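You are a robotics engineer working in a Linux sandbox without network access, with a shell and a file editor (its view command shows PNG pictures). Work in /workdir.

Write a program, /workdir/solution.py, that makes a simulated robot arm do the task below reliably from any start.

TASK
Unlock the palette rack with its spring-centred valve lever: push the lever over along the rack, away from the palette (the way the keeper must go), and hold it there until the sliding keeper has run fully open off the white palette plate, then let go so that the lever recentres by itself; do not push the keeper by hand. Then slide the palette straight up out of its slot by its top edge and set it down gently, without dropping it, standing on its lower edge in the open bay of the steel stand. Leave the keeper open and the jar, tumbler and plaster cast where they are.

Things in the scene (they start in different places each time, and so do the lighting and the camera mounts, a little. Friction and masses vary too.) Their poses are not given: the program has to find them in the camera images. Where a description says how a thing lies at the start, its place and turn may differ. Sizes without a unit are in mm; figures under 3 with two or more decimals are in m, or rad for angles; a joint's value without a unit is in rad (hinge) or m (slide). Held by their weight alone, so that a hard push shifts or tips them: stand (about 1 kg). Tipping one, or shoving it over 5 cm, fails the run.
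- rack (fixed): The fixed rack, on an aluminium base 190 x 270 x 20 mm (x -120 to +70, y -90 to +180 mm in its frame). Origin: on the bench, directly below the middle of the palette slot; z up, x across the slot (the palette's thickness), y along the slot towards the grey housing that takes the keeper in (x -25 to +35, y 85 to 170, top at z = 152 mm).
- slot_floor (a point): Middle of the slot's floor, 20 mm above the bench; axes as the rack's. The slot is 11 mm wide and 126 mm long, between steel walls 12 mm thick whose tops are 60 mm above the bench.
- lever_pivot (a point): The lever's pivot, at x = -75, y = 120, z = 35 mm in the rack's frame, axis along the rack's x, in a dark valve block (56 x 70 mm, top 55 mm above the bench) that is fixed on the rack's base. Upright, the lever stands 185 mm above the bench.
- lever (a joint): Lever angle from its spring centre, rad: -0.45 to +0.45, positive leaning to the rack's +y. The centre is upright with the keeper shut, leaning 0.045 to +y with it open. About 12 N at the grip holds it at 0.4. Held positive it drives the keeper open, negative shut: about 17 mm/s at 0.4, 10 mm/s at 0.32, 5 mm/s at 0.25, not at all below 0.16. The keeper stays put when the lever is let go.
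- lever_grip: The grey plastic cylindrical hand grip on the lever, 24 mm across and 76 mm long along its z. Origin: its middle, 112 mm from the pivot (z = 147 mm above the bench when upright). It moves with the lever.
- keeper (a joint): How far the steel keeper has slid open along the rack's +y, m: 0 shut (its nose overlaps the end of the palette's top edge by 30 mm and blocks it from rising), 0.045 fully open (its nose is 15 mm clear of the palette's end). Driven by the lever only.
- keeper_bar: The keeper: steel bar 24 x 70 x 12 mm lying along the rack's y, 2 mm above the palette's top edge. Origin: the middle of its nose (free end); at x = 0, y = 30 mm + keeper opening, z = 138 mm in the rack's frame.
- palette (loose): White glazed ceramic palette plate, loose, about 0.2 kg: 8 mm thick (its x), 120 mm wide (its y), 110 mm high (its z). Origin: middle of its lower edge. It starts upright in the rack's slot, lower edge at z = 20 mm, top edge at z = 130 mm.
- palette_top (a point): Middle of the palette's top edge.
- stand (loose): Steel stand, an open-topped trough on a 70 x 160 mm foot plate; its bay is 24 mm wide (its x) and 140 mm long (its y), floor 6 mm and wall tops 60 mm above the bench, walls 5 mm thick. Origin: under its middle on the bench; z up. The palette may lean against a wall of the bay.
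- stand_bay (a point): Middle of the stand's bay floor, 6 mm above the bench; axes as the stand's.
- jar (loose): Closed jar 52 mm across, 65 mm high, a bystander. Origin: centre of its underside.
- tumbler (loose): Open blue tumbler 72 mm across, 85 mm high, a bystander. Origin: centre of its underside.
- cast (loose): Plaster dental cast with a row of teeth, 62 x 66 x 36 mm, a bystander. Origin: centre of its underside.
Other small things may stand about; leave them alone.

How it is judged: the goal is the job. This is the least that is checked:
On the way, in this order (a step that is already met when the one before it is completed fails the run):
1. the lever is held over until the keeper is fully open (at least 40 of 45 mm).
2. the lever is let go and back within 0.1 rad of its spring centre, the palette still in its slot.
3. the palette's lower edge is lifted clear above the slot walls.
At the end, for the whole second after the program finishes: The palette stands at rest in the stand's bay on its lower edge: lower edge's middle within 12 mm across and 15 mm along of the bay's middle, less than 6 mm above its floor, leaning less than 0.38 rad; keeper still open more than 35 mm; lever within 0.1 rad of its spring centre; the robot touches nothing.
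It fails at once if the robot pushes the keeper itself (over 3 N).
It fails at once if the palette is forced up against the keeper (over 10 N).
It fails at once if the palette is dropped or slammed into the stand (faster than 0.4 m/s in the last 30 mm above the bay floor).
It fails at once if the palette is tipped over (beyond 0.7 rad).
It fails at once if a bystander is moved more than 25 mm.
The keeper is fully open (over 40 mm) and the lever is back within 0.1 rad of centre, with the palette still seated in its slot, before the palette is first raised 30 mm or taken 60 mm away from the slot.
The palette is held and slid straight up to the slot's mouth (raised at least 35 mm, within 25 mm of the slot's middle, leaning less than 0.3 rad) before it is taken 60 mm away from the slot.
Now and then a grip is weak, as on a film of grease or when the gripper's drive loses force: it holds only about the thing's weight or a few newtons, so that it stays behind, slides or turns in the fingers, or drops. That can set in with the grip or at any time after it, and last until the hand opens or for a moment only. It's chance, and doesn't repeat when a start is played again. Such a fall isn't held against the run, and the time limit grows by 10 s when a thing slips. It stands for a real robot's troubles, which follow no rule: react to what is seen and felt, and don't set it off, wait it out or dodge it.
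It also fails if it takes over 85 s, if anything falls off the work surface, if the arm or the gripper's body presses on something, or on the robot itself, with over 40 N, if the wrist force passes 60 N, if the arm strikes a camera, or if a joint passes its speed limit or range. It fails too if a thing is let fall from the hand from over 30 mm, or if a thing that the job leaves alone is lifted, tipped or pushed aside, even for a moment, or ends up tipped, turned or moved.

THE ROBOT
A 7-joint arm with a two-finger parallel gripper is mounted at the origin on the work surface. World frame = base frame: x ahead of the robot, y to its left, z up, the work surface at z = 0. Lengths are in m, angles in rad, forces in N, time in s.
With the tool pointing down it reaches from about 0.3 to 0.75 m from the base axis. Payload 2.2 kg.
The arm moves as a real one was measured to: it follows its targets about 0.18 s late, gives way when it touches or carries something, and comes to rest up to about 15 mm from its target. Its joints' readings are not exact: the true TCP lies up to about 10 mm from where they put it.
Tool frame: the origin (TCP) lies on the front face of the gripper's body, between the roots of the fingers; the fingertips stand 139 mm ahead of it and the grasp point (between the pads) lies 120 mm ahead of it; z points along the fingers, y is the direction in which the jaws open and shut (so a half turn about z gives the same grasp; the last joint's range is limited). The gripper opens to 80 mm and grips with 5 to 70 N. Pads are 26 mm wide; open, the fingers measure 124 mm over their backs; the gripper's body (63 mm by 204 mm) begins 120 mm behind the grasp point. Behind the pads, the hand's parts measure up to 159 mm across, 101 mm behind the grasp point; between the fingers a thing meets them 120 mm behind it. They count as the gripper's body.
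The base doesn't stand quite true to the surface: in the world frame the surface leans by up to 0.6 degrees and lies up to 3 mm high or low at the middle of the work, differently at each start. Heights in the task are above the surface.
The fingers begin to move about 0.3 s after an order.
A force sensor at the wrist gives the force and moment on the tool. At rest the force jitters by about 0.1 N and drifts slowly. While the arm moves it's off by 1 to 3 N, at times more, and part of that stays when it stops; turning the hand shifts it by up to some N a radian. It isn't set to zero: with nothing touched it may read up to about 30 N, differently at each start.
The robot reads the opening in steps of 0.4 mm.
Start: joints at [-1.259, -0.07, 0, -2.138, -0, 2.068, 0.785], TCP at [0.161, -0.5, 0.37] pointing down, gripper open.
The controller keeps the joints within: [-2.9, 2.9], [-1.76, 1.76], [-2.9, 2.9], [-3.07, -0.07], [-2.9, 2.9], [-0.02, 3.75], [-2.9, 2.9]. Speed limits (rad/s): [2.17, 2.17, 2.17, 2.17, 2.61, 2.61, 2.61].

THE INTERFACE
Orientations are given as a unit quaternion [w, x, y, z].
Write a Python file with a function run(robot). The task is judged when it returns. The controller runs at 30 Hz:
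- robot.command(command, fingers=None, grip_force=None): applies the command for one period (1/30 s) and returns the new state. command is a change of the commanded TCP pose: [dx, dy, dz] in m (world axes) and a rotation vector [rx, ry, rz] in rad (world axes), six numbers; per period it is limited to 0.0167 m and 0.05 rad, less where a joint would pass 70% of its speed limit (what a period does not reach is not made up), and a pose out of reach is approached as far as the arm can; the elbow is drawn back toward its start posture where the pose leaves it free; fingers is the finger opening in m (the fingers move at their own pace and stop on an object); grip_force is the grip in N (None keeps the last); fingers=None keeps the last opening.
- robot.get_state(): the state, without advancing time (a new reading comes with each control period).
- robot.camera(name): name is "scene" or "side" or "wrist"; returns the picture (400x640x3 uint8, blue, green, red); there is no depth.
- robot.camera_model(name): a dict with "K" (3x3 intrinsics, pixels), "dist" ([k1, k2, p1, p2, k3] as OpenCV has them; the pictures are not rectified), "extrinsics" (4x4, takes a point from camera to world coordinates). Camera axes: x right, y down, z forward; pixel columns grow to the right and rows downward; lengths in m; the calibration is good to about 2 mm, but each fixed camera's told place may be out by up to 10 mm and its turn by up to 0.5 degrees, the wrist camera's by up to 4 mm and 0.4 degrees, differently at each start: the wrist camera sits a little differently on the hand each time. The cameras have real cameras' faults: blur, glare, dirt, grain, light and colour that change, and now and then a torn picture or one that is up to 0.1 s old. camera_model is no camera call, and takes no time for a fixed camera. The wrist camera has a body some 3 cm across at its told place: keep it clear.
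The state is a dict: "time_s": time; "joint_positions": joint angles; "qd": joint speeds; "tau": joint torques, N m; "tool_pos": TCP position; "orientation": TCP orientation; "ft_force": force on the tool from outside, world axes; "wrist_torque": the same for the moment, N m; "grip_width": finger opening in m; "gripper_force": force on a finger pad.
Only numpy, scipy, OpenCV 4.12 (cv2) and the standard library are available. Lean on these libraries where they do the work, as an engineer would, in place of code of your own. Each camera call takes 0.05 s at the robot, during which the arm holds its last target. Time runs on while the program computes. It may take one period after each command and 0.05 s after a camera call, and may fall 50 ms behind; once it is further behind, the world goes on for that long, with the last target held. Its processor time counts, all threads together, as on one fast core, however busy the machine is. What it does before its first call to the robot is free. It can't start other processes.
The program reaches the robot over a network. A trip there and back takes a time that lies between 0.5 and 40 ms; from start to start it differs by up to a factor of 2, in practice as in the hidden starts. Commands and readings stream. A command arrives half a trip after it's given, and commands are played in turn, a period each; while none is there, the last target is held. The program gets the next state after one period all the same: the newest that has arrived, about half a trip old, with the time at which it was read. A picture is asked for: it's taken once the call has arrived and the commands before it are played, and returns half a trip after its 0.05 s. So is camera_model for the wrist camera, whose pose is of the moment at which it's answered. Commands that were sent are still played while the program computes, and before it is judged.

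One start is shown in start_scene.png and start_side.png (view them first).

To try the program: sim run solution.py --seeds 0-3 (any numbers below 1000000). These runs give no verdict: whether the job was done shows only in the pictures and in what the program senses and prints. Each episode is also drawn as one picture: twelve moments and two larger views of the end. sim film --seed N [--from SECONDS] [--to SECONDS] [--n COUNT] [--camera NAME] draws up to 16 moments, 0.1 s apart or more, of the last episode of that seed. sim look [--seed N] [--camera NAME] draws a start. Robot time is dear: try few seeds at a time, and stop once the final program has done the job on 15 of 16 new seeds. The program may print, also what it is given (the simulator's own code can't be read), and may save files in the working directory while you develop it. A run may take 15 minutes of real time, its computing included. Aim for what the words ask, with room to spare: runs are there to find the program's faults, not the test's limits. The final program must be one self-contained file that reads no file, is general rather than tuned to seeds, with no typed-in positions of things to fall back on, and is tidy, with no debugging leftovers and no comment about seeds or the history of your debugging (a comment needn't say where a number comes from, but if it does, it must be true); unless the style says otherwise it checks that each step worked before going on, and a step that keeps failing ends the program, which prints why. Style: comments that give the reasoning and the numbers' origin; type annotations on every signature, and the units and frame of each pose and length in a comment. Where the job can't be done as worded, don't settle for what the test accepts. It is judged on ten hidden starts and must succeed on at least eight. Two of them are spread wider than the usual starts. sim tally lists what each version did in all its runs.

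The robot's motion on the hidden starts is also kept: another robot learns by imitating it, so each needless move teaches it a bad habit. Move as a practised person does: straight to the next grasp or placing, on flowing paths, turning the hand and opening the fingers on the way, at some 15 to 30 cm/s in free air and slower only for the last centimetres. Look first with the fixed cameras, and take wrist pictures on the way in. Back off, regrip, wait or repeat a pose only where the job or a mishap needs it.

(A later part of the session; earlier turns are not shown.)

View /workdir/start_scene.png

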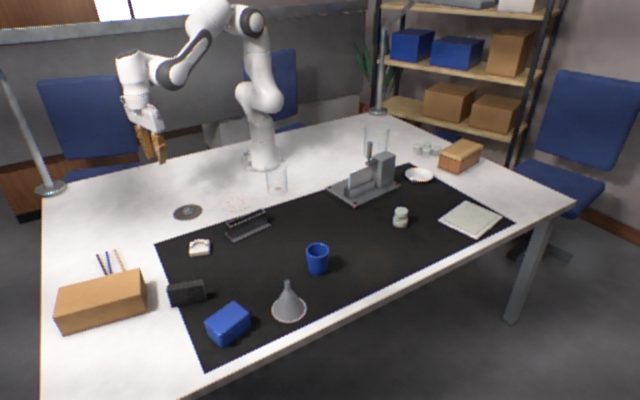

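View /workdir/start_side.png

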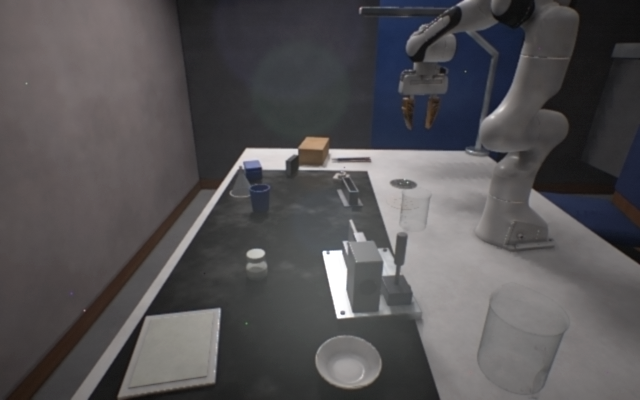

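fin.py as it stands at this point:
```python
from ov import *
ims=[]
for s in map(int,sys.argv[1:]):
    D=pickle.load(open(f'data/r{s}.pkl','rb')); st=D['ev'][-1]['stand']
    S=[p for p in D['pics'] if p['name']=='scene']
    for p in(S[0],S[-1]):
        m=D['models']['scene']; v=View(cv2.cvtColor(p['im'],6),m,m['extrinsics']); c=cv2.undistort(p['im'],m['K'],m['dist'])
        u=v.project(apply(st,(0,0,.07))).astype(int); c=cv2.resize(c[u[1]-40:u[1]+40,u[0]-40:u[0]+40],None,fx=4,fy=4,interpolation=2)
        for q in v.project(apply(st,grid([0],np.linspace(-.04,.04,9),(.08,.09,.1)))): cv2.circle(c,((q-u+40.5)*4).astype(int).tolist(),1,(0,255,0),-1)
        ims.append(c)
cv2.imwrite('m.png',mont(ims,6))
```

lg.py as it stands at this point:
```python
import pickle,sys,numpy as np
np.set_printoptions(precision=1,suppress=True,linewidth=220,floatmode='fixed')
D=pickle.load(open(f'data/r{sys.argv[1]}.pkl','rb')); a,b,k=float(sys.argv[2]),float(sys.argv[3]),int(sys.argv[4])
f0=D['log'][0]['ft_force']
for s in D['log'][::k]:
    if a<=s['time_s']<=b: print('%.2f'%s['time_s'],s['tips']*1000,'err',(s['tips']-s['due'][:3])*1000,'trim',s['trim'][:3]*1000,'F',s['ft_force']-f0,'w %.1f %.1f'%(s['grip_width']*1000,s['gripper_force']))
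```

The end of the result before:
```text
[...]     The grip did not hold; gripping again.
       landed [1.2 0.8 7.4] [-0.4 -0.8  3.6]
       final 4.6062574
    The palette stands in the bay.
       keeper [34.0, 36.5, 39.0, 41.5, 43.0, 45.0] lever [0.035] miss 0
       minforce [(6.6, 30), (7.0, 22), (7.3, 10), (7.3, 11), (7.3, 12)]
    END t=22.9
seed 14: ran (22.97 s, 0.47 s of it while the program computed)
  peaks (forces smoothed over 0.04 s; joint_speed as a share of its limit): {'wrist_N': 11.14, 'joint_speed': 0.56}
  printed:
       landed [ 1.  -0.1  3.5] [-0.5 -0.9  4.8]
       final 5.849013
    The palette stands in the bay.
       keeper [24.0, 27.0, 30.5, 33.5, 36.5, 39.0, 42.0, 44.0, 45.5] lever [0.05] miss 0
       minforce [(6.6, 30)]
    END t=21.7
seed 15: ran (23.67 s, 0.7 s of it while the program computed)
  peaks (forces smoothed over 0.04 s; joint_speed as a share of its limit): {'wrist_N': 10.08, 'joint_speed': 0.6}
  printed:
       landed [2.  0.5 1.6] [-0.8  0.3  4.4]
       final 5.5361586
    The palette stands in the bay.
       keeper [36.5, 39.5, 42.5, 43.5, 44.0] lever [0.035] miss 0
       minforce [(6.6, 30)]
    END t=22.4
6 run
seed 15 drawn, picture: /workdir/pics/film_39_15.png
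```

```bash
cd /workdir; python3 fin.py 12 13 15; python3 lg.py 13 13 17 3; python3 chk.py 10 11 12 13 14 15
```

View /workdir/m.png

View /workdir/pics/film_39_12.png

```text
13.00 [ 546.4 -103.7   92.2] err [ 0.2 -0.3 -2.7] trim [0.1 3.3 1.2] F [ 6.0 -2.5 -0.5] w 6.6 30.0
13.10 [ 546.4 -103.6   92.2] err [ 0.2 -0.2 -2.8] trim [0.1 3.4 2.1] F [ 6.1 -2.8 -0.6] w 6.6 30.0
13.20 [ 546.4 -103.5   92.2] err [ 0.3 -0.1 -2.8] trim [-0.0  3.5  2.9] F [ 5.8 -2.8 -0.8] w 7.3 12.3
13.30 [ 546.5 -103.2   92.2] err [ 0.3  0.2 -2.7] trim [-0.1  3.5  3.7] F [ 5.9 -2.5 -1.0] w 7.3 10.1
13.40 [ 546.6 -102.9   92.5] err [ 0.5  0.5 -2.6] trim [-0.2  3.4  4.5] F [ 6.0 -2.9 -1.2] w 7.3 10.1
13.50 [ 546.9 -102.6   92.9] err [ 0.8  0.8 -2.1] trim [-0.4  3.2  5.3] F [ 5.4 -2.6 -1.1] w 7.3 10.1
13.60 [ 547.1 -102.5   93.4] err [ 1.0  0.9 -1.6] trim [-0.6  2.9  5.9] F [ 4.5 -2.4 -1.3] w 7.3 10.1
13.70 [ 547.2 -102.5   93.5] err [ 1.0  0.9 -1.4] trim [-0.9  2.7  6.3] F [ 4.7 -2.4 -0.9] w 7.3 10.1
13.80 [ 547.2 -102.5   93.6] err [ 1.0  0.9 -1.4] trim [-1.2  2.4  6.8] F [ 4.7 -2.5 -1.1] w 7.3 10.1
13.90 [ 547.2 -102.4   93.8] err [ 1.0  1.0 -1.2] trim [-1.5  2.1  7.2] F [ 5.0 -2.5 -1.1] w 7.3 10.1
14.00 [ 547.2 -102.4   94.1] err [ 1.0  1.0 -0.8] trim [-1.8  1.8  7.5] F [ 5.1 -2.5 -1.0] w 7.3 10.1
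14.10 [ 547.4 -102.2   94.9] err [ 1.3  1.2 -0.0] trim [-2.1  1.5  7.7] F [ 6.0 -2.8 -0.1] w 12.1 0.0
14.20 [ 548.2 -102.0   96.5] err [2.0 1.4 1.6] trim [-2.6  1.1  7.5] F [ 6.0 -2.1 -0.5] w 21.7 0.0
14.30 [ 548.7 -101.8   97.6] err [2.5 1.6 2.6] trim [-3.3  0.7  6.9] F [ 5.9 -2.6 -0.3] w 31.6 0.0
14.40 [ 548.5 -101.7   97.6] err [2.4 1.7 2.6] trim [-4.0  0.2  6.1] F [ 6.1 -2.5 -0.1] w 41.5 0.0
14.50 [ 548.0 -101.8   97.4] err [1.8 1.6 2.5] trim [-4.7 -0.3  5.4] F [ 6.2 -2.2 -0.2] w 45.1 0.0
14.60 [ 547.3 -102.0   97.3] err [1.2 1.4 2.3] trim [-5.1 -0.8  4.6] F [ 6.7 -2.7 -0.8] w 38.2 0.0
14.70 [ 546.9 -102.4   97.1] err [0.7 1.0 2.2] trim [-5.5 -1.1  4.0] F [ 6.3 -2.6 -0.6] w 28.6 0.0
14.80 [ 546.6 -102.8   97.1] err [0.4 0.6 2.1] trim [-5.6 -1.4  3.3] F [ 6.2 -2.6 -0.6] w 18.7 0.0
14.90 [ 546.4 -102.9   97.0] err [0.3 0.5 2.1] trim [-5.7 -1.6  2.7] F [ 5.8 -2.5  0.2] w 8.8 0.6
15.00 [ 546.4 -102.9   97.0] err [0.2 0.5 2.0] trim [-5.8 -1.7  2.1] F [ 6.4 -2.3 -0.1] w 6.6 30.0
15.10 [ 546.4 -102.9   97.0] err [0.2 0.5 2.0] trim [-5.9 -1.9  1.5] F [ 6.1 -2.5  0.1] w 6.6 30.0
15.20 [ 546.4 -102.9   97.0] err [0.2 0.4 2.0] trim [-5.9 -2.0  0.8] F [ 6.2 -2.4 -0.1] w 6.6 30.0
15.30 [ 546.4 -103.0   97.0] err [0.2 0.4 1.8] trim [-6.0 -2.1  0.2] F [ 6.4 -2.1  0.4] w 6.6 30.0
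15.40 [ 546.3 -103.0   97.0] err [ 0.2  0.4 -0.2] trim [-6.0 -2.3 -0.1] F [ 6.5 -2.1  0.3] w 6.6 30.0
15.50 [ 545.5 -103.0   97.1] err [-0.6  0.4 -4.6] trim [-6.1 -2.4  0.3] F [ 6.0 -2.0 -2.1] w 6.6 30.0
15.60 [ 543.9 -103.0   98.8] err [-2.2  0.4 -9.4] trim [-5.7 -2.5  2.2] F [ 6.8 -2.9 -3.0] w 6.6 30.0
15.70 [ 543.9 -103.1  104.8] err [ -2.2   0.3 -10.4] trim [-5.0 -2.6  5.2] F [ 7.2 -3.1 -2.4] w 6.6 30.0
15.80 [ 544.1 -103.1  114.7] err [-2.0  0.3 -7.5] trim [-4.4 -2.7  8.1] F [ 6.8 -2.6 -1.8] w 6.6 30.0
15.90 [ 544.2 -102.9  126.6] err [-1.8  0.5 -2.7] trim [-3.8 -2.8  9.9] F [ 6.5 -2.9 -1.9] w 6.6 30.0
16.00 [ 544.5 -102.7  138.8] err [-1.5  0.6  0.7] trim [-3.3 -3.0 10.3] F [ 5.8 -1.1 -1.9] w 6.6 30.0
16.10 [ 544.7 -102.7  151.7] err [-1.3  0.7  0.8] trim [-2.8 -3.2 10.1] F [ 6.7 -2.3 -1.3] w 6.6 30.0
16.20 [ 545.0 -102.8  166.7] err [-0.9  0.6 -1.5] trim [-2.5 -3.4 10.0] F [ 5.8 -3.0 -3.4] w 6.6 30.0
16.30 [ 545.4 -103.0  184.8] err [-0.4  0.4 -3.2] trim [-2.3 -3.6 10.7] F [ 5.6 -1.6 -3.4] w 6.6 30.0
16.40 [ 545.8 -103.0  205.5] err [ 0.1  0.4 -2.4] trim [-2.2 -3.7 11.6] F [ 5.9 -1.7 -2.1] w 6.6 30.0
16.50 [ 545.8 -103.0  227.5] err [ 0.1  0.4 -0.4] trim [-2.3 -3.8 12.2] F [ 5.8 -1.2 -1.3] w 6.6 30.0
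16.60 [ 545.5 -102.2  248.3] err [-0.2  0.6  1.6] trim [-2.3 -3.9 12.1] F [ 5.7 -3.1 -1.6] w 6.6 30.0
16.70 [545.9 -98.7 264.4] err [-1.1 -0.1  3.7] trim [-2.2 -4.1 11.4] F [ 6.7 -3.5 -0.0] w 6.6 30.0
16.80 [548.1 -90.3 273.6] err [-2.3 -2.4  5.5] trim [-1.7 -3.9 10.1] F [ 7.8 -3.5 -1.1] w 6.6 30.0
16.90 [551.6 -74.5 276.8] err [-4.6 -4.6  6.7] trim [-0.8 -2.9  8.3] F [ 7.2 -4.5  0.3] w 6.6 30.0
17.00 [557.5 -50.4 276.3] err [-6.4 -4.5  6.0] trim [ 0.8 -1.5  6.3] F [ 6.1 -2.3 -1.1] w 6.6 30.0
10 lever 0.405 tips [-79.  196.7 145.7] pad 4.7 gap 16 overlever 29 rough rack [-0.1 -8.9  7.6] -3 stand [ 7.7 -1.   0.2] -1 2 bay err [2.7 1.2] t0 1.1
11 lever 0.395 tips [-77.9 196.7 147.6] pad 4.4 gap 13 overlever 30 rough rack [6.5 7.5 3.9] 1 stand [-6.3 -5.6  0.4] 1 2 bay err [1.5 2.5] t0 1.2
12 lever 0.245 tips [-77.3 195.9 151.6] pad 4.3 gap 14 overlever 28 rough rack [-19.    0.3   6.6] -2 stand [13.2  6.1  1.3] 0 2 bay err [1.3 1.6] t0 1.3
13 lever 0.375 tips [-77.8 195.2 149. ] pad 4.3 gap 16 overlever 29 rough rack [ 3.9 11.6  6.6] 1 stand [ 7.5 -9.8 -0.4] 3 2 bay err [2.3 2.9] t0 1.1
14 lever 0.245 tips [-70.9 195.4 144.1] pad 4.3 gap 17 overlever 28 rough rack [ 7.5 -1.4  6.5] -3 stand [1.1 3.4 1.9] 1 2 bay err [1.1 3.2] t0 1.0
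15 lever 0.410 tips [-75.2 196.5 144.6] pad 4.6 gap 12 overlever 26 rough rack [5.  1.6 3.8] 1 stand [  0.1 -15.5   0.2] 2 2 bay err [2.2 3.3] t0 1.3
```

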